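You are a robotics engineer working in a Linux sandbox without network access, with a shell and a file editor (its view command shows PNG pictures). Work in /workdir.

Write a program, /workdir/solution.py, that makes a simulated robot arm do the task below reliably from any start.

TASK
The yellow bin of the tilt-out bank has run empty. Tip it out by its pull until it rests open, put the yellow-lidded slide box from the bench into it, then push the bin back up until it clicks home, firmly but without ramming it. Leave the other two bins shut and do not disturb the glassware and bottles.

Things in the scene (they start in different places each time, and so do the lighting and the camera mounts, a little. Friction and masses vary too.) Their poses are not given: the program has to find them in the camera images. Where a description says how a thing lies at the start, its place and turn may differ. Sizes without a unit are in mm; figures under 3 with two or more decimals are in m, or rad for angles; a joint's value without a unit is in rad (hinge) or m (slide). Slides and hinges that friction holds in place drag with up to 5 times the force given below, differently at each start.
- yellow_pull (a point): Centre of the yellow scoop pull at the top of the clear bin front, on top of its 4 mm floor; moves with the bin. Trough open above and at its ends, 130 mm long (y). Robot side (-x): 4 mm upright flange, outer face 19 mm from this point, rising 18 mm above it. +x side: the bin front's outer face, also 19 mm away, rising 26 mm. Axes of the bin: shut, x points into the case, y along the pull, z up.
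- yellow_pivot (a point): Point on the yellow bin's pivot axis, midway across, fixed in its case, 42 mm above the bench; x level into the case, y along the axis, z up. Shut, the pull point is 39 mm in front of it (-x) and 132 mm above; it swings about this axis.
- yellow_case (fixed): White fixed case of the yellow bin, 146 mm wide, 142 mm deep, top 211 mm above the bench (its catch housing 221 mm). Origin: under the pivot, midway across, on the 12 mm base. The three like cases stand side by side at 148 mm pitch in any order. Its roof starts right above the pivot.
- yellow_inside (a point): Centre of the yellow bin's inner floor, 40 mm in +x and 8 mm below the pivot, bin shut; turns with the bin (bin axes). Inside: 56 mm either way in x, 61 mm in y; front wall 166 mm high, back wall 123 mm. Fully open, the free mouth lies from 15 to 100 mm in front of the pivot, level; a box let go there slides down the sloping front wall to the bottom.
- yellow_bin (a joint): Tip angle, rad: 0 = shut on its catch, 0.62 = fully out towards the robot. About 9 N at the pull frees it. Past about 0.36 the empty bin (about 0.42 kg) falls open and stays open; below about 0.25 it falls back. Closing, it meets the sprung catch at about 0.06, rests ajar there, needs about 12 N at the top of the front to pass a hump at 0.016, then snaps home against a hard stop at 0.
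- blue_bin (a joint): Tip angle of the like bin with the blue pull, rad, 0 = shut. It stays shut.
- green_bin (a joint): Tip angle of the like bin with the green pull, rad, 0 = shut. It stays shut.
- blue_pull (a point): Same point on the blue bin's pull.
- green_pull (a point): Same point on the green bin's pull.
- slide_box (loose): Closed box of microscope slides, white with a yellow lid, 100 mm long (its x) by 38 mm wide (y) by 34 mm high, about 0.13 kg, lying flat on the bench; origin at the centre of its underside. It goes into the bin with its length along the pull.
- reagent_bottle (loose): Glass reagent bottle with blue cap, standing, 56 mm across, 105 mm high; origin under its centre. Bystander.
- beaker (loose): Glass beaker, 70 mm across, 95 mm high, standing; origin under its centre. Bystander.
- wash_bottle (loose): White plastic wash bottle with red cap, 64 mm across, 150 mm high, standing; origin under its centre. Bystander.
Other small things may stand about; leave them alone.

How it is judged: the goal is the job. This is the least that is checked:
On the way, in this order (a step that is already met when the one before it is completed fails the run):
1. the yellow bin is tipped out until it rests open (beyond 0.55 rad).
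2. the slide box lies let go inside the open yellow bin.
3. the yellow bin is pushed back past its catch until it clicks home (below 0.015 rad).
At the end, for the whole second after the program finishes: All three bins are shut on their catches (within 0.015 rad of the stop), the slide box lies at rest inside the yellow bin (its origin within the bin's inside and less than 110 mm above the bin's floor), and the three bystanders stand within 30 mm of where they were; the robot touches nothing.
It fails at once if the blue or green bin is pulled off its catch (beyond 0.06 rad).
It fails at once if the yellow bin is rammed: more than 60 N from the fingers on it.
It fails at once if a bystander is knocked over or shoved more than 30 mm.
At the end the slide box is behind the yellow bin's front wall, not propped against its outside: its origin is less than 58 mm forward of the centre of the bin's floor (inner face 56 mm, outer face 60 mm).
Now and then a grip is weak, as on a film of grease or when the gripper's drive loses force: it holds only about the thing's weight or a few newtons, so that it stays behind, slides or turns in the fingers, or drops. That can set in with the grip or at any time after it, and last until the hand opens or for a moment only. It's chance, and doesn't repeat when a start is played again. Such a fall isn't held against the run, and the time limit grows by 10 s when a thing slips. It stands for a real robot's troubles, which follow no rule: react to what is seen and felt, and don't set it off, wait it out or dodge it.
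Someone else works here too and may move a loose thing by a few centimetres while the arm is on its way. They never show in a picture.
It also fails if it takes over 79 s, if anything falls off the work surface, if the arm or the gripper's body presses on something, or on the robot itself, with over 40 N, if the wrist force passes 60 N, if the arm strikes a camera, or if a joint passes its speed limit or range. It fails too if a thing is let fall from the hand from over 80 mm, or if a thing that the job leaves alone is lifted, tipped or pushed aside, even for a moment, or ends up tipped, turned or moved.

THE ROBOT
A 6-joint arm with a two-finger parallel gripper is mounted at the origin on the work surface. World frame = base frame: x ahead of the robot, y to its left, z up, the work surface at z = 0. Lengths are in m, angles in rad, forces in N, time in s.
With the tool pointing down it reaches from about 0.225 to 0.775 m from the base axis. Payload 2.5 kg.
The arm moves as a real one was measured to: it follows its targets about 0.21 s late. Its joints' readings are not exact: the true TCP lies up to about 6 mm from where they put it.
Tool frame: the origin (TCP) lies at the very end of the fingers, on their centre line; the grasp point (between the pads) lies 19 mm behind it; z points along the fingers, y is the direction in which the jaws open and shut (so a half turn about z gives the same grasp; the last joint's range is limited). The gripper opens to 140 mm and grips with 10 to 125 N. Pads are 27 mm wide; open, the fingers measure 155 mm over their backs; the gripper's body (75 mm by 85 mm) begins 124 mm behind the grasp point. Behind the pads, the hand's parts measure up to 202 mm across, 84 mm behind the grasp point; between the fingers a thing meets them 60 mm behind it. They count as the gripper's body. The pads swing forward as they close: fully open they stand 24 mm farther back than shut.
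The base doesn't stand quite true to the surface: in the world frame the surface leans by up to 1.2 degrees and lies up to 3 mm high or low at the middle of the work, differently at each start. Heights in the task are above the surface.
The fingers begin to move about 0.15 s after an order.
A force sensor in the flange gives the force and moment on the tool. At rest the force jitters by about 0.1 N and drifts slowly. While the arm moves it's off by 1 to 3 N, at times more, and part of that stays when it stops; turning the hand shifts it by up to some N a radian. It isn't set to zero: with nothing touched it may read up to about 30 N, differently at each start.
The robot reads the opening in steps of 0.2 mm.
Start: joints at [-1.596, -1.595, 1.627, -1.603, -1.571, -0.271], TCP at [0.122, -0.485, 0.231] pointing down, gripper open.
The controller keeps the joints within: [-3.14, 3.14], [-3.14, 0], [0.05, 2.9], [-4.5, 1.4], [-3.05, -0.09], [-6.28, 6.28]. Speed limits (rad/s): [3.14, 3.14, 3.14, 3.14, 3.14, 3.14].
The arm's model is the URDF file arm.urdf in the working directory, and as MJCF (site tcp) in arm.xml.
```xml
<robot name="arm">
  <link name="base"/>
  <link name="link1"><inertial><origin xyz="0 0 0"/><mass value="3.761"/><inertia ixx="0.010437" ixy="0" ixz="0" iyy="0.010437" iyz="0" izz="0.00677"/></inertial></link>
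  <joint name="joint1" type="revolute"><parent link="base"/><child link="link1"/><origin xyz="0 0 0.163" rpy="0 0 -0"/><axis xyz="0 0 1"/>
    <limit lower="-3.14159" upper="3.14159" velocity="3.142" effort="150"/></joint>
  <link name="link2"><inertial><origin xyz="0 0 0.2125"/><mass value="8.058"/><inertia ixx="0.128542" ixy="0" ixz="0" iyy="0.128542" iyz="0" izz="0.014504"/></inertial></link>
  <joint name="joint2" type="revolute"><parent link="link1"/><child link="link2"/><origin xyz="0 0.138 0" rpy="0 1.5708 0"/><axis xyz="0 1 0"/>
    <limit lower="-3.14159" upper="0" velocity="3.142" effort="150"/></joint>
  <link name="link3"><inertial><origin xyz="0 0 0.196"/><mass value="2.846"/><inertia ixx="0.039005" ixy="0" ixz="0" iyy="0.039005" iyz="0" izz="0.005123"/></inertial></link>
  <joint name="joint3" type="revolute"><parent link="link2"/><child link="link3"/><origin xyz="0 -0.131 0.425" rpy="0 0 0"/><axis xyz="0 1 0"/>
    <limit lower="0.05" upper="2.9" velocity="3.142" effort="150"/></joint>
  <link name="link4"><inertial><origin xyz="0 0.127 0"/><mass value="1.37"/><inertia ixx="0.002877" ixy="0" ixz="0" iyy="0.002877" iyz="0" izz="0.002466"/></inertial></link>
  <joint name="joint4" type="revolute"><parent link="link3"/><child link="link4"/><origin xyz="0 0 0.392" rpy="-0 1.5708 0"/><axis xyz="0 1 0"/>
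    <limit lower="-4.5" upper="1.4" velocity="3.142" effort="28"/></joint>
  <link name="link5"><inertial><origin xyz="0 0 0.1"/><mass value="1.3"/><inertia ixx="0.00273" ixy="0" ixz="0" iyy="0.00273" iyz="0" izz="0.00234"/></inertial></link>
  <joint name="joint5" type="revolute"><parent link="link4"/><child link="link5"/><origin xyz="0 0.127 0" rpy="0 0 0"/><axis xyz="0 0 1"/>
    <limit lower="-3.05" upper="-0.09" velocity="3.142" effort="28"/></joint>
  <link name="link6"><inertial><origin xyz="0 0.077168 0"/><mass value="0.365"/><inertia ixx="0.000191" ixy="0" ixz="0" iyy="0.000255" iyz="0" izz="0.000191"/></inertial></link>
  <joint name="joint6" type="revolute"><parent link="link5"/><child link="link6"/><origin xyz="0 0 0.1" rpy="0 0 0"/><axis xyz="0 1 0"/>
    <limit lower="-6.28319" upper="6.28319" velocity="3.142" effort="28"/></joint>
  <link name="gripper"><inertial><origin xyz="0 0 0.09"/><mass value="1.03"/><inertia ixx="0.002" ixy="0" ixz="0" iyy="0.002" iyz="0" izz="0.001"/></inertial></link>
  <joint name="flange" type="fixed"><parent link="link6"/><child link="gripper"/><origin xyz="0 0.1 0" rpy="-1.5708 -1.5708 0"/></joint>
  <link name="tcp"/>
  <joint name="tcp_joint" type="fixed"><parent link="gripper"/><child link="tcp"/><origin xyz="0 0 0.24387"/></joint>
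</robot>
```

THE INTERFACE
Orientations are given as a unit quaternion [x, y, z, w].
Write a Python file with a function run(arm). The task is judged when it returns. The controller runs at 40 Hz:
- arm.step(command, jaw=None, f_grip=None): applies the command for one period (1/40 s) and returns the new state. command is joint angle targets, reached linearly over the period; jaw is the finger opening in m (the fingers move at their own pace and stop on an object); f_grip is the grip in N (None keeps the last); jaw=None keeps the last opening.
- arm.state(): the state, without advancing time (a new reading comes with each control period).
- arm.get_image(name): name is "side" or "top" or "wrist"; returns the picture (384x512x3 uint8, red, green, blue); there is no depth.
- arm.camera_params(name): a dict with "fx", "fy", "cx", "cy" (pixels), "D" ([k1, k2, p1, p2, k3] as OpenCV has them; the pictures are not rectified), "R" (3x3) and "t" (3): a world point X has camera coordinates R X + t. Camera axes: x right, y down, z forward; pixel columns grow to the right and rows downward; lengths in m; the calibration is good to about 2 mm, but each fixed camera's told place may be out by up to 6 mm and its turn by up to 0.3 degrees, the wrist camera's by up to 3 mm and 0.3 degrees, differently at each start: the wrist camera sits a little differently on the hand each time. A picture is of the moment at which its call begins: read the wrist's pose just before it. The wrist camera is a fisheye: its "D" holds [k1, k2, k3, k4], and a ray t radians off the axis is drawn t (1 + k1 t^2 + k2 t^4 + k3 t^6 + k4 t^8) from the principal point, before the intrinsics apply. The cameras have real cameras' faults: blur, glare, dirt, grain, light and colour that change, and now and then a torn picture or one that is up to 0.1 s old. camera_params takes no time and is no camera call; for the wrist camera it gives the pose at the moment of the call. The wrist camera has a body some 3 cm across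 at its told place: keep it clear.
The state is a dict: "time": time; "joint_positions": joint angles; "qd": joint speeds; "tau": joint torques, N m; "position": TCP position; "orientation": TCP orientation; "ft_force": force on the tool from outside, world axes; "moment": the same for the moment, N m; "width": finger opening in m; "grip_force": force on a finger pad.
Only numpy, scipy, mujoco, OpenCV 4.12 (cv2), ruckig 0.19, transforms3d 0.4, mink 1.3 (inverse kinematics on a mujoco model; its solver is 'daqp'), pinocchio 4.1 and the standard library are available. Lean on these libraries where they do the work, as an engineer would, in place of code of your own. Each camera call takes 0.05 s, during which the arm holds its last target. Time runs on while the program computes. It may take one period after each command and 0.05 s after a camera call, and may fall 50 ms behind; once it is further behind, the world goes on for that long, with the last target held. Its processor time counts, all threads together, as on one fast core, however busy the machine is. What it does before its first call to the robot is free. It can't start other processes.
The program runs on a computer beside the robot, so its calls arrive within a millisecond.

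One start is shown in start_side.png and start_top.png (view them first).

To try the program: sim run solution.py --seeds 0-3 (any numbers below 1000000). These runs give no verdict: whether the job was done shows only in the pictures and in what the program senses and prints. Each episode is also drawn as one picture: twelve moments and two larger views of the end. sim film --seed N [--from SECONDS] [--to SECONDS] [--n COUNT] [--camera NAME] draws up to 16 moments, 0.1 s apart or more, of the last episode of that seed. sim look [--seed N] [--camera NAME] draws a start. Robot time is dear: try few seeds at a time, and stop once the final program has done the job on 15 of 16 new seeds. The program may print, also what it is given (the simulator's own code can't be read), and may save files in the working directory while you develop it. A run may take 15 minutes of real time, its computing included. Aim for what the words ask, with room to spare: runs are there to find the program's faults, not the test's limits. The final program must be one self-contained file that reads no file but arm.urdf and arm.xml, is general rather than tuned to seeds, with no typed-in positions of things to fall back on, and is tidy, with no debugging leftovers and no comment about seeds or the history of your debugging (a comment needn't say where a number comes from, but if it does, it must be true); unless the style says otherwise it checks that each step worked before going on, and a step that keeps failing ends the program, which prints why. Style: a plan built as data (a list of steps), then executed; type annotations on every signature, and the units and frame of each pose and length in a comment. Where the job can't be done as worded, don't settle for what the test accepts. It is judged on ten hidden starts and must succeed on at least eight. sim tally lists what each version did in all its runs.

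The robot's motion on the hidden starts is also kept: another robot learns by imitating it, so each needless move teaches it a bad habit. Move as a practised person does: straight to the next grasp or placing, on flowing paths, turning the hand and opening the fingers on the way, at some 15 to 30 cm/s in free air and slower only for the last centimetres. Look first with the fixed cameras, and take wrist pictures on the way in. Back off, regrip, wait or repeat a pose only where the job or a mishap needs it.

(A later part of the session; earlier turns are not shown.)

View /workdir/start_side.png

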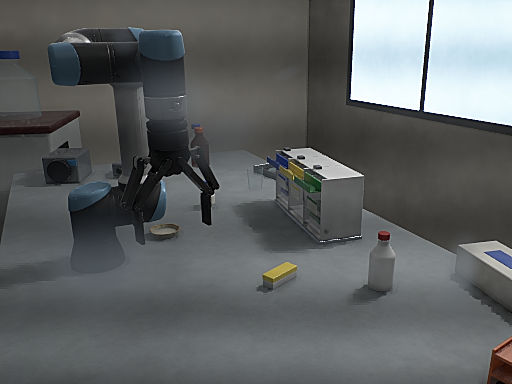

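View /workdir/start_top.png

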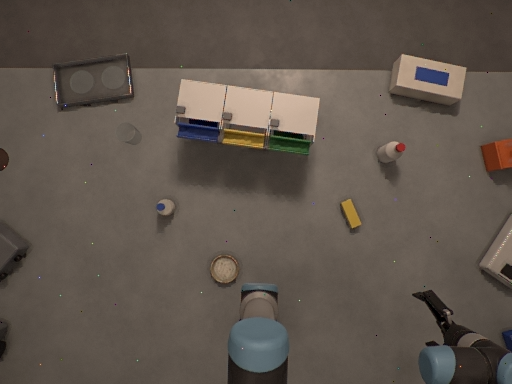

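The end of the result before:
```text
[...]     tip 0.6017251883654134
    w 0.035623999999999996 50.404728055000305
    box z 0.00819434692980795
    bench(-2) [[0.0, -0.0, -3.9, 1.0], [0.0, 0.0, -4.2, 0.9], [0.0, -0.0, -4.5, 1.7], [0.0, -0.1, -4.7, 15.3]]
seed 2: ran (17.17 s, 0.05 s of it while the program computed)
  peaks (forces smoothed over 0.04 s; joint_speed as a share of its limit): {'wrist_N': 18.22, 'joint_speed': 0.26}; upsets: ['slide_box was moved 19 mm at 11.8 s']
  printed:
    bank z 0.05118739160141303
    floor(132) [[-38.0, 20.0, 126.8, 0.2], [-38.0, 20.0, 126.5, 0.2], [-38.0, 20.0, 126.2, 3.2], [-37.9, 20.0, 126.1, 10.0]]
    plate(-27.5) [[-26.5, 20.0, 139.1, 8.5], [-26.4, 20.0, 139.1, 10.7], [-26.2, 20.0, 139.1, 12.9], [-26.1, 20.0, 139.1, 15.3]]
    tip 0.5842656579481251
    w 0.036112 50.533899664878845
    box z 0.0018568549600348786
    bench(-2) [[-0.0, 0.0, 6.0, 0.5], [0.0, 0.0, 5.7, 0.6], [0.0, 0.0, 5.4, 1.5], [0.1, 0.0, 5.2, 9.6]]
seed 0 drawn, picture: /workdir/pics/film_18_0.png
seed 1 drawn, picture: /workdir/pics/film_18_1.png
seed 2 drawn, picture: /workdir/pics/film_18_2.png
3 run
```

```bash
cd /workdir; cat > dev/rec_tail.py <<'E'

import pickle as _p, os as _o
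class _Rec:
    def __init__(s,a): s.a=a;s.log=[];s.pics=[];s.tag=''
    def state(s): return s.a.state()
    def step(s,q,jaw=None,f_grip=None):
        q,jaw,f_grip=_inject(s,q,jaw,f_grip)
        st=s.a.step(q,jaw=jaw,f_grip=f_grip);s.log.append((s.tag,np.array(q),jaw,st));return st
    def camera_params(s,n): s.p=s.a.camera_params(n);return s.p
    def get_image(s,n):
        st=s.a.state();im=s.a.get_image(n);s.pics.append((n,im,s.p,st,s.tag));return im
def _inject(s,q,jaw,f): return q,jaw,f
_run=run
def run(arm):
    r=_Rec(arm);info=[]
    def wrap(st):
        def act(job):
            r.tag=st.name;r.job=job;r.t0=job.robot.state['time'];st.action(job)
            info.append((st.name,job.robot.state['time'],job.bank.frame,job.bank.offsets,job.box.frame,job.tip))
            if st.name=='choose a grasp' and job.grasp.opening!=.1: print('grasp',coordinates(job.grasp.hand).round(3),job.grasp[1:])
        return st._replace(action=act)
    PLAN[:]=[wrap(s) for s in PLAN]
    try:_run(r)
    finally:
        print(' | '.join(f"{i[0].split()[0]} {i[1]:.1f}"+(f" ({i[5]:.3f})" if i[0][:3] in('tip','pus') else '') for i in info))
        k=_o.urandom(4).hex();_p.dump((r.log,r.pics,info),open(f'dev/rec/{k}.pkl','wb'));print('REC',k)
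E
cat > dev/go.py <<'E'
import sys,subprocess,re,os
os.makedirs('dev/rec',exist_ok=True)
open('dev/recorded.py','w').write(open('solution.py').read()+open('dev/rec_tail.py').read()+(open(sys.argv[2]).read() if len(sys.argv)>2 else ''))
o=subprocess.run(['sim','run','dev/recorded.py','--seeds',sys.argv[1]],capture_output=True,text=True)
for l in (o.stdout+o.stderr).splitlines():
    m=re.match(r'seed (\d+):',l)
    if m:s=m[1]
    m=re.search(r'REC (\w+)',l)
    if m: os.rename(f'dev/rec/{m[1]}.pkl',f'dev/rec/s{s}.pkl');continue
    if 'printed:' not in l: print(re.sub(r'peaks \(.*?\)','peaks',l))
E
python dev/go.py 0-2
```

```text
seed 0: ran (25.3 s)
  peaks: {'wrist_N': 45.48, 'joint_speed': 0.52}
    8.4 s, stow the box: the box dropped from the fingers
    17.8 s, push the bin shut: the hand met an obstacle
    19.9 s, push the bin shut: the hand met an obstacle
    21.9 s, push the bin shut: the hand met an obstacle
    24.0 s, push the bin shut: the hand met an obstacle
    Stopped: 'push the bin shut' failed 4 times.
    survey 0.0 | hook 3.2 | tip 4.7 (0.643) | choose 4.7 | grip 7.9 | choose 9.7 | grip 11.8 | stow 16.4
seed 1: ran (21.36 s)
  peaks: {'wrist_N': 61.22, 'joint_speed': 0.44}
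    15.1 s, push the bin shut: the hand met an obstacle
    17.1 s, push the bin shut: the hand met an obstacle
    19.2 s, push the bin shut: the hand met an obstacle
    21.2 s, push the bin shut: the hand met an obstacle
    Stopped: 'push the bin shut' failed 4 times.
    survey 0.0 | hook 4.1 | tip 5.5 (0.595) | choose 5.5 | grip 9.1 | stow 13.7
seed 2: ran (22.2 s)
  peaks: {'wrist_N': 55.98, 'joint_speed': 0.43}; upsets: ['slide_box was moved 19 mm at 6.7 s']
    14.7 s, push the bin shut: the hand met an obstacle
    16.8 s, push the bin shut: the hand met an obstacle
    18.8 s, push the bin shut: the hand met an obstacle
    20.9 s, push the bin shut: the hand met an obstacle
    Stopped: 'push the bin shut' failed 4 times.
    survey 0.0 | hook 3.5 | tip 5.0 (0.600) | choose 5.0 | grip 8.5 | stow 13.2
seed 0 drawn, picture: /workdir/pics/film_21_0.png
seed 1 drawn, picture: /workdir/pics/film_21_1.png
seed 2 drawn, picture: /workdir/pics/film_21_2.png
3 run
```

```bash
cd /workdir; cat > dev/show.py <<'E'
import sys,pickle;sys.path.insert(0,'.');sys.dont_write_bytecode=True
from solution import *
np.set_printoptions(precision=1,suppress=True,linewidth=200)
log,pics,info=pickle.load(open(f'dev/rec/s{sys.argv[1]}.pkl','rb'));a,b=map(float,sys.argv[2:4]);n=int(sys.argv[4])
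B=info[-1][2];L=[l for l in log if a<=l[3]['time']<=b];z=L[0][3]['ft_force']
if n:
  for tag,q,jaw,s in L[::n]: print(f"{s['time']:.3f}",tag[:5],to_local(B,s['position'])*1e3,(s['ft_force']-z)@B[:3,:3],round(s['width']*1e3,1),round(s['grip_force'],1))
P=[p for p in pics if a<=p[3]['time']<=b]
if len(P)>12:P=[P[int(i)] for i in np.linspace(0,len(P)-1,12)]
I=[]
for nm,im,p,s,t in P:
    im=im[...,::-1].copy();cv2.putText(im,f"{s['time']:.2f}",(5,20),0,.7,(0,0,255),2);I.append(im)
while len(I)%3:I.append(np.zeros((384,512,3),np.uint8))
if I:cv2.imwrite('dev/z.png',np.vstack([np.hstack(I[i:i+3]) for i in range(0,len(I),3)]))
E
python dev/show.py 0 7.4 8.6 2; python dev/show.py 1 4 5.7 2;  python dev/show.py 1 11.5 15.6 2; sim film --seed 1 --from 12.5 --to 15.3 --n 9
```

View /workdir/dev/z.png

View /workdir/pics/film_21_1.png

```text
7.400 grip  [-288.7  370.3  -19.1] [0. 0. 0.] 100.0 0.0
7.450 grip  [-288.8  370.3  -24.2] [ 0.   0.3 -1.1] 100.0 0.0
7.500 grip  [-288.8  370.2  -28.6] [ 0.2  0.1 -0.8] 100.0 0.0
7.550 grip  [-288.9  370.1  -31.9] [ 0.4  0.4 -1.1] 100.0 0.0
7.600 grip  [-288.9  370.1  -34.2] [ 0.2  0.1 -1.3] 100.0 0.0
7.650 grip  [-288.9  370.1  -35.8] [ 0.  -0.3 -1. ] 100.0 0.0
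7.700 grip  [-288.9  370.1  -36.9] [ 0.1  0.2 -1.2] 90.0 0.0
7.750 grip  [-288.9  370.1  -37.5] [-0.   0.2 -1.2] 77.6 0.0
7.800 grip  [-288.9  370.1  -37.9] [ 0.5  0.6 -1. ] 65.1 0.0
7.850 grip  [-288.9  370.1  -38.2] [ 0.3  0.1 -0.9] 52.7 0.0
7.900 grip  [-288.9  370.1  -38.3] [ 1.6 -4.9  1.9] 40.3 1.4
7.950 stow  [-288.6  370.4  -38.1] [-0.1 -0.2  3.2] 36.1 49.7
8.050 stow  [-288.6  370.4  -38.1] [1.  0.7 1.5] 36.1 49.7
8.100 stow  [-288.8  370.2  -38. ] [ 0.5  0.5 -2. ] 36.1 49.4
8.150 stow  [-289.   370.1  -37.2] [-0.2 -0.2 -2.7] 36.1 49.5
8.200 stow  [-289.1  370.   -35. ] [-0.3 -0.1 -2.8] 37.6 14.8
8.250 stow  [-289.1  370.   -31.3] [ 0.2 -0.8 -2.1] 37.8 3.7
8.300 stow  [-289.  370.  -26.] [ 0.8 -0.5 -2.3] 37.8 1.3
8.400 stow  [-288.7  370.3   -9.8] [ 0.4 -0.5  0.1] 36.1 0.0
8.450 stow  [-288.6  370.4   -0.2] [-0.9 -0.4 -1.6] 15.9 0.0
8.500 stow  [-288.4  370.5   10.9] [ 0.1  0.3 -1.6] 1.0 0.0
8.550 stow  [-288.1  370.7   22. ] [ 0.4 -0.4 -0.2] 0.0 0.0
8.600 stow  [-288.   370.8   30.9] [ 0.7 -0.7 -0.2] 0.0 0.0
4.000 hook  [-38.2  19.9 166.7] [0. 0. 0.] 0.0 0.0
4.050 hook  [-38.1  19.9 162.8] [0.3 0.3 0.5] 0.0 0.0
4.100 tip t [-38.   20.  159.1] [-0.1 -0.1 -0. ] 0.0 0.0
4.150 tip t [-38.   20.  155.4] [ 0.5 -0.7  0.9] 0.0 0.0
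4.200 tip t [-38.   20.  151.9] [ 0.1 -0.9  0.5] 0.0 0.0
4.250 tip t [-38.1  20.  148.5] [ 0.2 -1.   0.1] 0.0 0.0
4.300 tip t [-38.6  19.9 145.5] [ 0.6 -0.2  0.3] 0.0 0.0
4.350 tip t [-39.5  20.  143.2] [ 0.3 -0.1  0.6] 0.0 0.0
4.400 tip t [-40.7  20.  141.5] [ 0.2 -0.3  0.8] 0.0 0.0
4.450 tip t [-42.3  20.  140.3] [ 0.2 -0.7  0.5] 0.0 0.0
4.500 tip t [-44.1  20.  139.5] [ 0.8 -0.3  1.1] 0.0 0.0
4.550 tip t [-46.   20.  138.8] [ 1.2 -0.4  0.6] 0.0 0.0
4.600 tip t [-48.1  20.  138.3] [ 1.1 -0.7  0.8] 0.0 0.0
4.650 tip t [-49.6  20.  138.1] [12.7 -1.1 -5.2] -0.0 5.6
4.700 tip t [-52.4  19.9 137. ] [ 5.4 -1.2 -3.8] -0.0 2.0
4.750 tip t [-56.4  19.9 135.7] [ 1.3 -0.1  1.2] -0.0 0.0
4.800 tip t [-60.4  19.9 134.1] [ 1.1 -0.2  1.2] -0.0 0.0
4.850 tip t [-64.7  19.9 132.1] [ 1.4 -0.5  1. ] -0.0 0.0
4.900 tip t [-69.2  19.9 129.8] [ 0.4 -0.5  2. ] -0.0 0.0
4.950 tip t [-74.   19.9 127.2] [-0.4 -1.2  0.4] -0.0 0.3
5.000 tip t [-78.9  19.9 124.3] [ 0.6 -1.3  0.7] -0.0 0.4
5.050 tip t [-83.8  19.9 121.2] [ 0.6 -0.4  0.1] -0.0 0.4
5.100 tip t [-88.7  19.9 118. ] [ 1.6  0.2 -0.1] -0.0 0.3
5.150 tip t [-93.7  19.9 114.8] [ 1.2 -0.7  0.8] -0.0 0.2
5.200 tip t [-98.5  19.9 111.8] [ 0.7 -0.2  0.2] -0.0 0.2
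5.250 tip t [-103.1   19.9  109.1] [ 0.4  0.2 -1. ] -0.0 0.1
5.300 tip t [-107.4   20.   106.8] [ 0.  -0.9  0.5] -0.0 0.0
5.350 tip t [-111.3   20.   105.2] [-0.  -1.3 -0.1] -0.0 0.0
5.400 tip t [-114.9   20.   104.7] [-0.1 -1.  -0.8] -0.0 0.0
5.450 tip t [-117.9   20.   106.1] [ 0.2 -0.8 -1. ] -0.0 0.0
5.500 tip t [-120.2   20.   109.5] [-0.1 -1.  -0.9] -0.0 0.0
5.600 grip  [-123.3   20.   121.5] [-0.   0.5 -0.2] -0.0 0.0
5.650 grip  [-124.5   20.   128.5] [ 0.8 -0.3 -1.5] -0.0 0.0
5.700 grip  [-125.5   19.9  136.3] [-0.2 -0.5 -0.7] -0.0 0.0
11.500 stow  [-108.   -50.3  187.1] [0. 0. 0.] 36.1 49.4
11.550 stow  [-102.8  -39.5  188.9] [ 0.1 -0.   1.8] 36.1 49.4
11.600 stow  [-97.9 -29.7 189.9] [-0.9  1.2  0.6] 36.1 49.4
11.650 stow  [-93.4 -21.4 189.9] [-0.1 -0.1  1. ] 36.1 49.4
11.700 stow  [-89.2 -14.8 188.7] [-0.4  0.8  0.1] 36.1 49.4
11.750 stow  [-85.5  -9.9 186.2] [0.4 0.7 1.2] 36.1 49.4
11.800 stow  [-81.9  -6.4 182.7] [0.3 0.9 1. ] 36.1 49.4
11.850 stow  [-78.7  -4.1 178.5] [-0.4  0.3  2. ] 36.1 49.4
11.900 stow  [-75.5  -2.6 173.6] [0.1 1.  1.9] 36.1 49.4
11.950 stow  [-72.5  -1.6 168.4] [ 0.5 -0.2  1.4] 36.1 49.4
12.000 stow  [-69.6  -1.  163. ] [ 1. -1.  0.] 36.1 49.4
12.050 stow  [-66.7  -0.6 157.4] [ 0.8 -0.2  0.7] 36.1 49.4
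12.100 stow  [-63.8  -0.4 151.7] [ 1.4  0.7 -0.7] 36.1 49.4
12.150 stow  [-60.9  -0.2 145.9] [0.4 0.3 0.1] 36.1 49.4
12.200 stow  [-58.1  -0.1 140.1] [0.3 0.9 1.1] 36.1 49.4
12.250 stow  [-55.3  -0.  134.3] [0.3 0.6 0.8] 36.1 49.4
12.300 stow  [-52.5  -0.  128.6] [0.9 0.2 1.2] 36.1 49.4
12.350 stow  [-49.8   0.  123. ] [ 0.9 -0.4 -0.1] 36.1 49.4
12.400 stow  [-47.4   0.1 117.9] [ 0.6 -0.5  1.1] 36.1 49.4
12.450 stow  [-45.2   0.1 113.3] [0.6 0.1 0.9] 36.1 49.4
12.500 stow  [-43.3   0.1 109.3] [-0.   0.5  1.2] 36.1 49.4
12.550 stow  [-41.6   0.1 105.7] [0.8 0.1 1.2] 36.1 49.4
12.600 stow  [-40.    0.1 102.4] [0.2 0.5 1.1] 36.1 49.4
12.650 stow  [-38.6   0.1  99.4] [0.4 0.5 1.3] 36.1 49.4
12.700 stow  [-37.2   0.2  96.5] [-0.   0.2  1.6] 36.1 49.4
12.750 stow  [-35.9   0.1  93.8] [-0.5 -0.3  0.9] 36.1 49.4
12.800 stow  [-34.8   0.2  91.5] [0.5 0.  0.4] 36.1 49.4
12.850 stow  [-34.    0.2  89.6] [0.9 0.4 0.5] 36.1 49.4
12.900 stow  [-33.4   0.2  88.4] [1.3 0.3 0.4] 36.1 49.4
12.950 stow  [-32.9   0.2  87.4] [0.5 0.4 1.1] 36.1 49.4
13.000 stow  [-32.6   0.2  86.8] [ 0.4 -0.5  1.6] 40.3 0.0
13.050 stow  [-32.4   0.2  86.5] [-1.4 -0.1  0.2] 47.8 0.0
13.100 stow  [-32.3   0.2  86.3] [ 0.4 -0.1  1.7] 48.1 0.0
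13.150 stow  [-32.2   0.2  86.2] [ 0.1 -0.   1.6] 48.1 0.0
13.200 stow  [-32.2   0.2  86.3] [ 0.2 -0.2  1.7] 48.1 0.0
13.250 stow  [-32.5   0.1  86.8] [1.1 0.4 1.3] 48.1 0.0
13.300 stow  [-33.3   0.1  88.2] [1.1 0.7 1. ] 48.1 0.0
13.350 stow  [-34.6   0.2  90.8] [ 1.5 -0.   0.3] 48.1 0.0
13.400 stow  [-36.6   0.1  95. ] [ 0.8 -0.3  0.3] 48.1 0.0
13.450 stow  [-39.3   0.1 100.7] [ 0.3 -0.8  0.8] 48.1 0.0
13.500 stow  [-42.4   0.1 107.5] [0.1 0.4 0.8] 48.1 0.0
13.550 stow  [-45.9   0.  115.1] [0.7 0.5 1.3] 48.1 0.0
13.600 stow  [-49.6  -0.  123.2] [ 0.3 -0.6  0.7] 48.1 0.0
13.650 stow  [-53.6  -0.1 131.7] [ 1.5 -0.   0.4] 48.1 0.0
13.700 stow  [-57.7  -0.1 140.3] [ 0.2 -0.2 -0.4] 48.1 0.0
13.800 push  [-66.2  -0.2 158.4] [ 0.6 -1.1  1.7] 48.1 0.0
13.850 push  [-70.2  -0.2 166.7] [ 0.9  0.5 -0.1] 48.1 0.0
13.900 push  [-74.1  -0.2 174.4] [ 0.5 -0.1  1.6] 48.1 0.0
13.950 push  [-78.    0.1 181. ] [-0.6  0.5  1.7] 38.3 0.0
14.000 push  [-81.8   0.7 185.8] [-0.2 -0.6  1.9] 25.9 0.0
14.050 push  [-85.8   1.6 188.5] [-0.  -0.9  2.5] 13.2 0.0
14.100 push  [-90.3   3.1 189.3] [-0.1  0.1  2.2] 1.7 0.0
14.150 push  [-95.2   5.1 188.5] [ 1.7 -0.5  2.3] 0.0 0.0
14.200 push  [-100.4    7.4  186.6] [ 1.8 -0.3  3.4] 0.0 0.0
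14.250 push  [-105.9    9.9  184. ] [ 1.4 -0.9  3.9] 0.0 0.0
14.300 push  [-111.3   12.3  180.7] [ 2.6 -0.1  2. ] 0.0 0.0
14.350 push  [-116.    14.5  176.7] [2.7 0.  2.5] 0.0 0.0
14.400 push  [-120.    16.2  172. ] [3.1 0.7 2.6] 0.0 0.0
14.450 push  [-122.9   17.5  166.6] [2.  1.6 1.2] 0.0 0.0
14.500 push  [-124.9   18.4  160.6] [2.6 1.7 0. ] 0.0 0.0
14.550 push  [-126.3   19.   154.1] [2.5 0.8 0.9] 0.0 0.0
14.600 push  [-127.1   19.3  147.3] [3.6 0.7 0.6] 0.0 0.0
14.650 push  [-127.5   19.5  140.3] [ 2.8 -0.4  1.4] 0.0 0.0
14.700 push  [-127.7   19.7  133.1] [ 3.6 -0.1  0.9] 0.0 0.0
14.750 push  [-127.7   19.8  126. ] [ 3.  -0.3  0. ] 0.0 0.0
14.800 push  [-127.3   19.9  119.7] [ 2.8 -0.   0.2] 0.0 0.0
14.850 push  [-126.3   19.9  114.7] [2.2 0.5 1. ] 0.0 0.0
14.900 push  [-124.5   20.   111.2] [2.3 0.  0.3] 0.0 0.0
14.950 push  [-122.2   20.   108.9] [ 1.8 -0.2  0.1] 0.0 0.0
15.000 push  [-119.4   20.   107.7] [ 2.6 -0.7  0.8] 0.0 0.0
15.050 push  [-116.4   20.   107.5] [-9.5  1.1 11.5] -0.0 6.1
15.100 push  [-113.6   20.   108.6] [-27.3   0.5  32.6] -0.0 14.8
15.150 push  [-110.7   20.   110.6] [-31.7   2.2  44.2] -0.0 18.6
15.200 push  [-110.5   20.   111.2] [-25.5   1.7  35.7] -0.0 14.8
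15.250 push  [-111.6   20.   111. ] [-16.9   1.   22.9] -0.0 10.0
15.300 push  [-112.6   20.   111.2] [-5.6  0.5  7.5] -0.0 3.9
15.350 push  [-113.2   20.   112.6] [ 3.2 -0.3 -0.6] -0.0 0.0
15.400 push  [-113.9   20.   115.9] [ 3.   0.1 -0.8] -0.0 0.1
15.450 push  [-114.3   20.   121.5] [ 2.1 -0.2 -0.6] -0.0 0.0
15.500 push  [-114.4   20.   129.1] [ 3.2 -0.  -1. ] -0.0 0.0
15.550 push  [-114.4   20.   138.6] [ 2.   0.5 -0.1] -0.0 0.0
15.600 push  [-114.2   19.9  149.1] [ 1.9 -0.2  0. ] -0.0 0.0
picture: /workdir/pics/part_0_1.png
```

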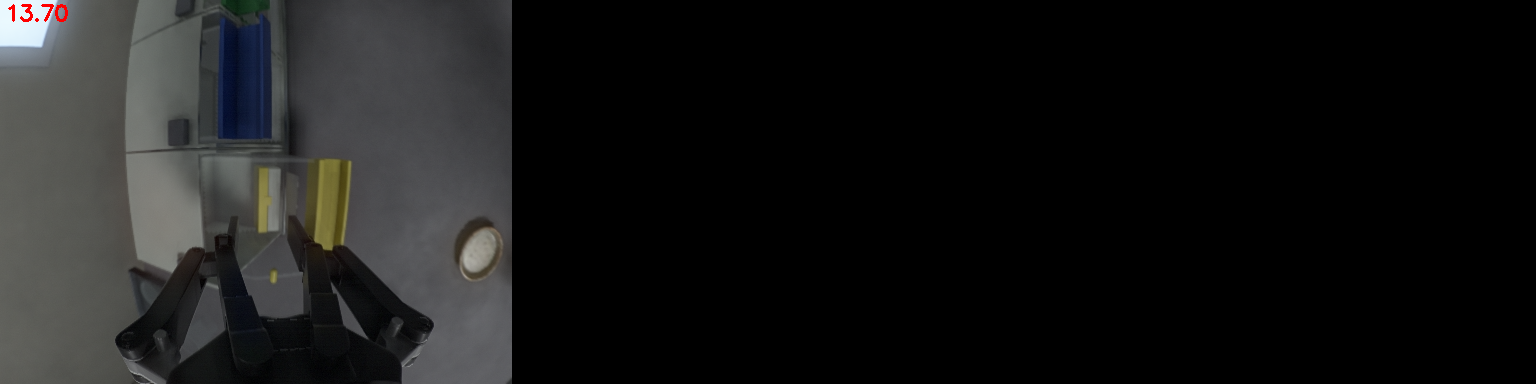

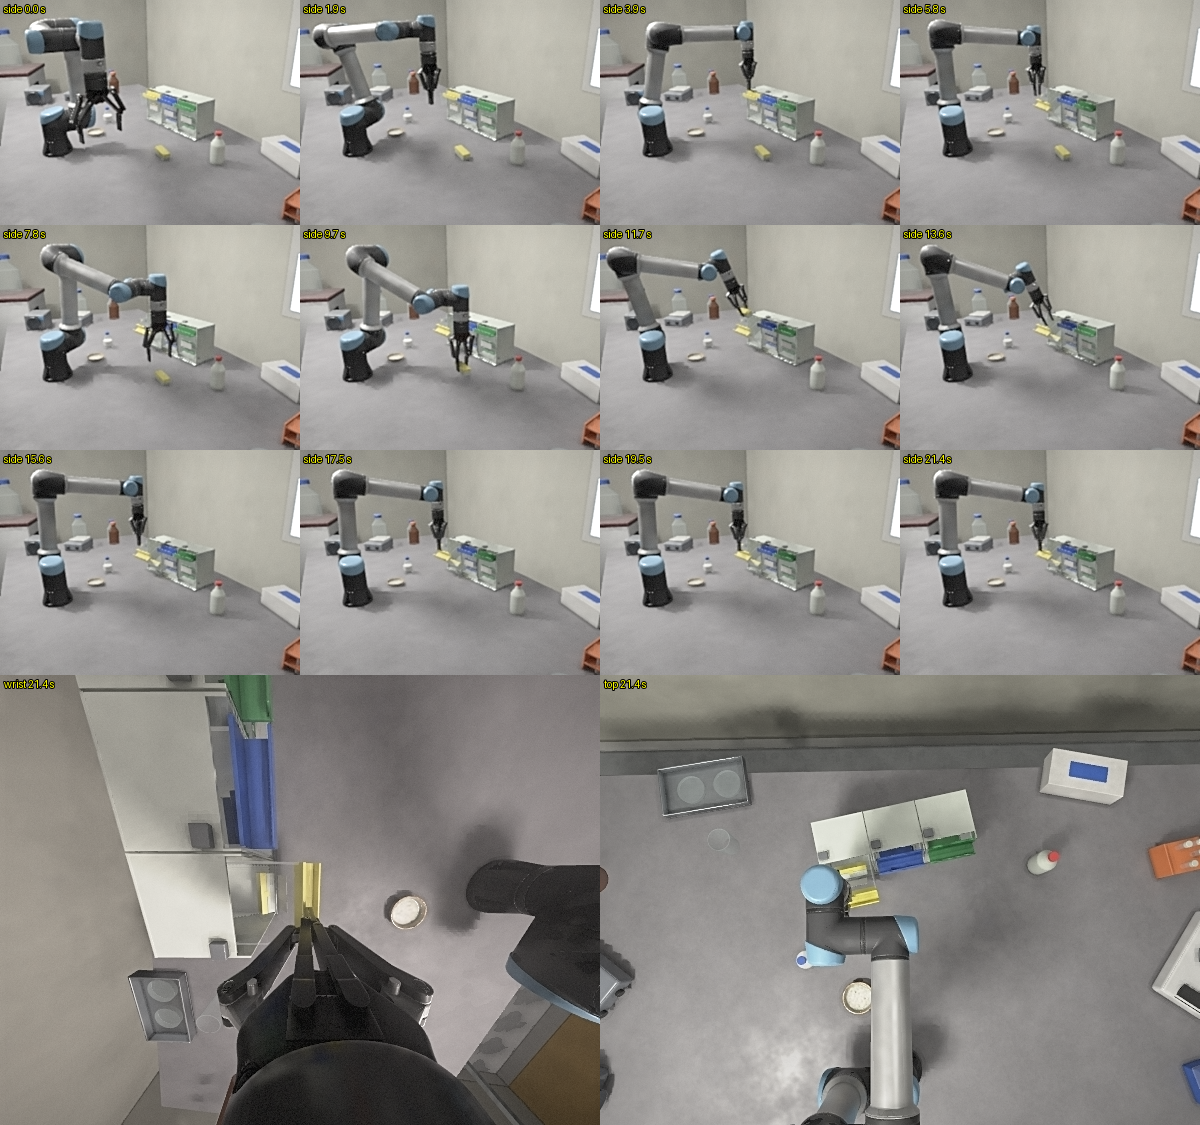

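```bash
cd /workdir; cat > dev/t4.py <<'E'
import sys,pickle;sys.path.insert(0,'.');sys.dont_write_bytecode=True
from solution import *
np.set_printoptions(precision=1,suppress=True,linewidth=200)
def V(im,p,s):
    h=pose(*s['position']);h[:3,:3]=Rotation.from_quat(s['orientation']).as_matrix()@HAND_TO_TOOL
    return View(im,p,placed(h,finger_shape(s['width']))),h
def ov(v,im,parts,c,r=75,S=600):
    c=np.rint(v.project(c)).astype(int);k=S/(2*r)
    o=cv2.resize(cv2.getRectSubPix(im[...,::-1].copy(),(2*r,2*r),(c[0]-.5,c[1]-.5)),(S,S),interpolation=cv2.INTER_CUBIC)
    P,N,O=outline_offsets(v,parts,[],4)
    for p,n,d in zip(v.project(P),N,O):
        cv2.circle(o,tuple(((p-c+r+.5)*k).astype(int).tolist()),2,(0,0,255),-1)
        if d==d:cv2.circle(o,tuple(((p+n*d-c+r+.5)*k).astype(int).tolist()),1,(255,255,0),-1)
    return o
if __name__=='__main__':
 rows=[]
 for k,zb,zx in((0,47.7,10.2),(1,44.8,5.6),(2,45.4,9.2)):
    log,pics,info=pickle.load(open(f'dev/rec/s{k}.pkl','rb'))
    b=Bank(*info[0][2:4]);x=Box([i for i in info if i[0][:4]=='grip'][0][4],BOX_SHAPES[0]);x.frame[2,3]=0;row=[0,0,0]
    for n,im,p,s,tag in pics:
        if n!='wrist' or s['time']>13.8:continue
        v,h=V(im,p,s)
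        if tag[:4]=='hook':
            f,su=fit_outline(v,b.frame,b.pulls(0),(.01,.01,.008,0,0,.03));print(k,'bank',s['time'],(h[:3,3]-f[:3,3])*1e3,f[:3,3]*1e3-[0,0,zb],round(su,2));row[0]=ov(v,im,placed(f,b.pulls(0)),(f@pose(-.037,0,.144))[:3,3])
        if tag[:4]=='grip':
            f,su=fit_outline(v,x.frame,x.shape,(.01,.01,.02,0,0,.1));P,N,O=outline_offsets(v,placed(f,x.shape),[],4);print(k,'box',s['time'],(h[:3,3]-f[:3,3])*1e3,f[:3,3]*1e3-[0,0,zx],round(su,2),np.nanmedian(O).round(2));row[1]=ov(v,im,placed(f,x.shape),f[:3,3]+[0,0,.03],55)
        if tag[:4]=='stow' and .03<s['width']<.04:
            f,su=fit_outline(v,h@pose(z=-.01),x.shape,(.002,.01,.02,0,0,.02));print(k,'held',to_local(h,f[:3,3])*1e3,round(su,2), 'true',zx-1e3*min(l[3]['position'][2] for l in log if s['time']-2.5<l[3]['time']<s['time']));row[2]=ov(v,im,placed(f,x.shape),to_parent(f,np.array([0,0,.03])),65)
    rows.append(np.hstack(row))
 cv2.imwrite('dev/z.png',np.vstack(rows))
E
python dev/t4.py
```

View /workdir/dev/z.png

```text
0 bank 1.825 [-187.4 -109.3  210.5] [ 585.9 -134.9   -3.9] 0.72
0 bank 2.0 [-147.8  -76.4  206.5] [ 581.6 -136.9    3.1] 0.81
0 bank 2.175 [-112.8  -48.2  207.8] [ 582.  -134.1    4.9] 0.8
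0 bank 2.35 [-77.4 -17.5 210.1] [ 581.5 -134.1    5.4] 0.98
0 bank 2.525 [-49.2   7.6 212.8] [ 581.7 -134.     1.5] 1.0
0 bank 2.7 [-36.4  22.2 208.3] [ 581.7 -134.7    2.4] 1.0
0 box 5.95 [  35.2 -162.8  185.9] [381.8 292.7  -5.1] 1.0 -0.02
0 box 6.125 [  25.7 -117.2  176.7] [382.  292.5  -4. ] 1.0 0.02
0 box 6.3 [ 16.4 -71.  167.8] [382.2 291.5  -3.3] 1.0 0.01
0 box 6.475 [  7.3 -30.7 159.5] [382.9 291.4  -5.1] 1.0 0.02
0 box 6.65 [  2.   -6.7 142.8] [383.  290.4  -6.1] 1.0 0.12
0 held [ -2.   -0.2 -10.6] 1.0 true -5.971382768843043
0 held [ -1.9   0.  -22.8] 1.0 true -5.971382768843043
0 box 9.875 [ -0.9  -1.  246.1] [383.9 291.5  -8.6] 1.0 0.16
0 box 10.05 [ -1.1  -1.  243. ] [384.1 291.5  -8.8] 1.0 0.15
0 box 10.225 [ -0.1  -0.7 217.2] [383.7 291.7  -7.7] 1.0 0.12
0 box 10.4 [  0.1  -0.4 179.8] [384.  291.9  -8.9] 1.0 0.14
0 box 10.575 [  0.9  -0.3 141.5] [383.4 292.   -7.5] 1.0 0.17
0 held [-2.  -0.8 -8.5] 1.0 true -3.774154151505911
0 held [-1.9 -1.  -8.4] 1.0 true -3.774154151505911
0 held [-2.1 -0.7 -8.8] 1.0 true -3.774154151505911
0 held [-2.2 -0.5 -8.6] 1.0 true -3.774154151505911
0 held [-2.2 -0.6 -8.1] 1.0 true -3.774154151505911
0 held [-2.1 -0.7 -7.8] 1.0 true -3.774154151505911
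1 bank 2.625 [-170.1 -148.7  211.1] [636.1 133.8   2.2] 0.89
1 bank 2.8 [-142.8 -111.4  214.3] [636.4 134.6   1.2] 0.94
1 bank 2.975 [-113.8  -73.5  215.2] [635.2 134.7   2.5] 0.93
1 bank 3.15 [-83.2 -38.5 217.3] [634.7 135.1   4.2] 0.88
1 bank 3.325 [-58.  -10.7 218.3] [634.6 135.6   3.7] 0.89
1 bank 3.5 [-46.8   5.4 211.3] [635.2 135.5   2.8] 0.91
1 box 6.875 [ 20.5 180.2 186.5] [ 447.7 -301.2   -5.8] 1.0 -0.02
1 box 7.05 [ 12.1 130.6 170.9] [ 449.3 -297.7    3.2] 1.0 -0.14
1 box 7.225 [  9.  103.9 166. ] [ 445.8 -316.9    1.4] 1.0 -0.11
1 box 7.4 [ -1.6  44.6 154.7] [ 450.2 -298.5    3. ] 1.0 -0.1
1 box 7.575 [ -5.3  17.6 146.2] [ 450.  -296.1   -7. ] 1.0 0.08
1 box 7.825 [ -6.9   8.5 105.3] [ 450.1 -296.2   -6.3] 1.0 0.12
1 box 8.0 [-7.1  7.6 76.6] [ 450.  -296.1   -7. ] 1.0 0.1
1 held [  0.7   0.1 -10. ] 1.0 true -4.758765722525004
1 held [  0.7   0.1 -10. ] 1.0 true -4.758765722525004
1 held [  0.8  -0.  -10.4] 1.0 true -4.758765722525004
1 held [ 0.7 -0.  -9.9] 1.0 true -4.758765722525004
1 held [ 0.6  0.1 -9.9] 1.0 true -4.758765722525004
1 held [ 0.7 -0.  -9.5] 1.0 true -4.758765722525004
1 held [ 0.8 -0.  -8.9] 0.88 true -4.758765722525004
2 bank 2.075 [-174.8 -115.9  215.1] [609.6 -68.1  -4.7] 0.68
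2 bank 2.25 [-139.8  -83.5  217.1] [608.3 -67.8  -3.9] 0.81
2 bank 2.425 [-118.9  -61.9  213.5] [621.1 -56.7   2.4] 0.77
2 bank 2.6 [-73.1 -17.8 213.3] [606.3 -67.6   4.5] 0.95
2 bank 2.775 [-49.9   8.  212.3] [606.5 -66.6   3.2] 1.0
2 bank 2.95 [-37.2  21.7 203. ] [606.4 -67.    2.5] 1.0
2 box 6.425 [  32.8 -154.2  185.7] [377.7 406.5  -9.2] 0.0 -2.98
2 box 6.6 [  36.4 -119.2  177.8] [362.  416.4  -8. ] 1.0 -0.07
2 box 6.775 [  5.3 -65.  156. ] [381.1 407.1   7.1] 0.82 -0.03
2 box 6.95 [ -3.9 -23.8 163.3] [378.  407.3 -10.9] 1.0 0.11
2 box 7.125 [-12.3   1.9 143.8] [377.7 407.  -11.7] 1.0 0.18
2 box 7.35 [-14.6  10.7 104.8] [377.7 406.5  -9.4] 1.0 0.08
2 held [-1.5 -0.9 -6.8] 1.0 true -1.6357822457125408
2 held [-1.5 -0.9 -7. ] 1.0 true -1.6357822457125408
2 held [-1.7 -0.7 -7.6] 1.0 true -1.6357822457125408
2 held [-1.8 -0.6 -7.3] 1.0 true -1.6357822457125408
2 held [-1.8 -0.5 -7.8] 1.0 true -1.6357822457125408
2 held [-1.7 -0.6 -7.9] 1.0 true -1.6357822457125408
2 held [-1.7 -0.5 -7.8] 1.0 true -1.6357822457125408
```

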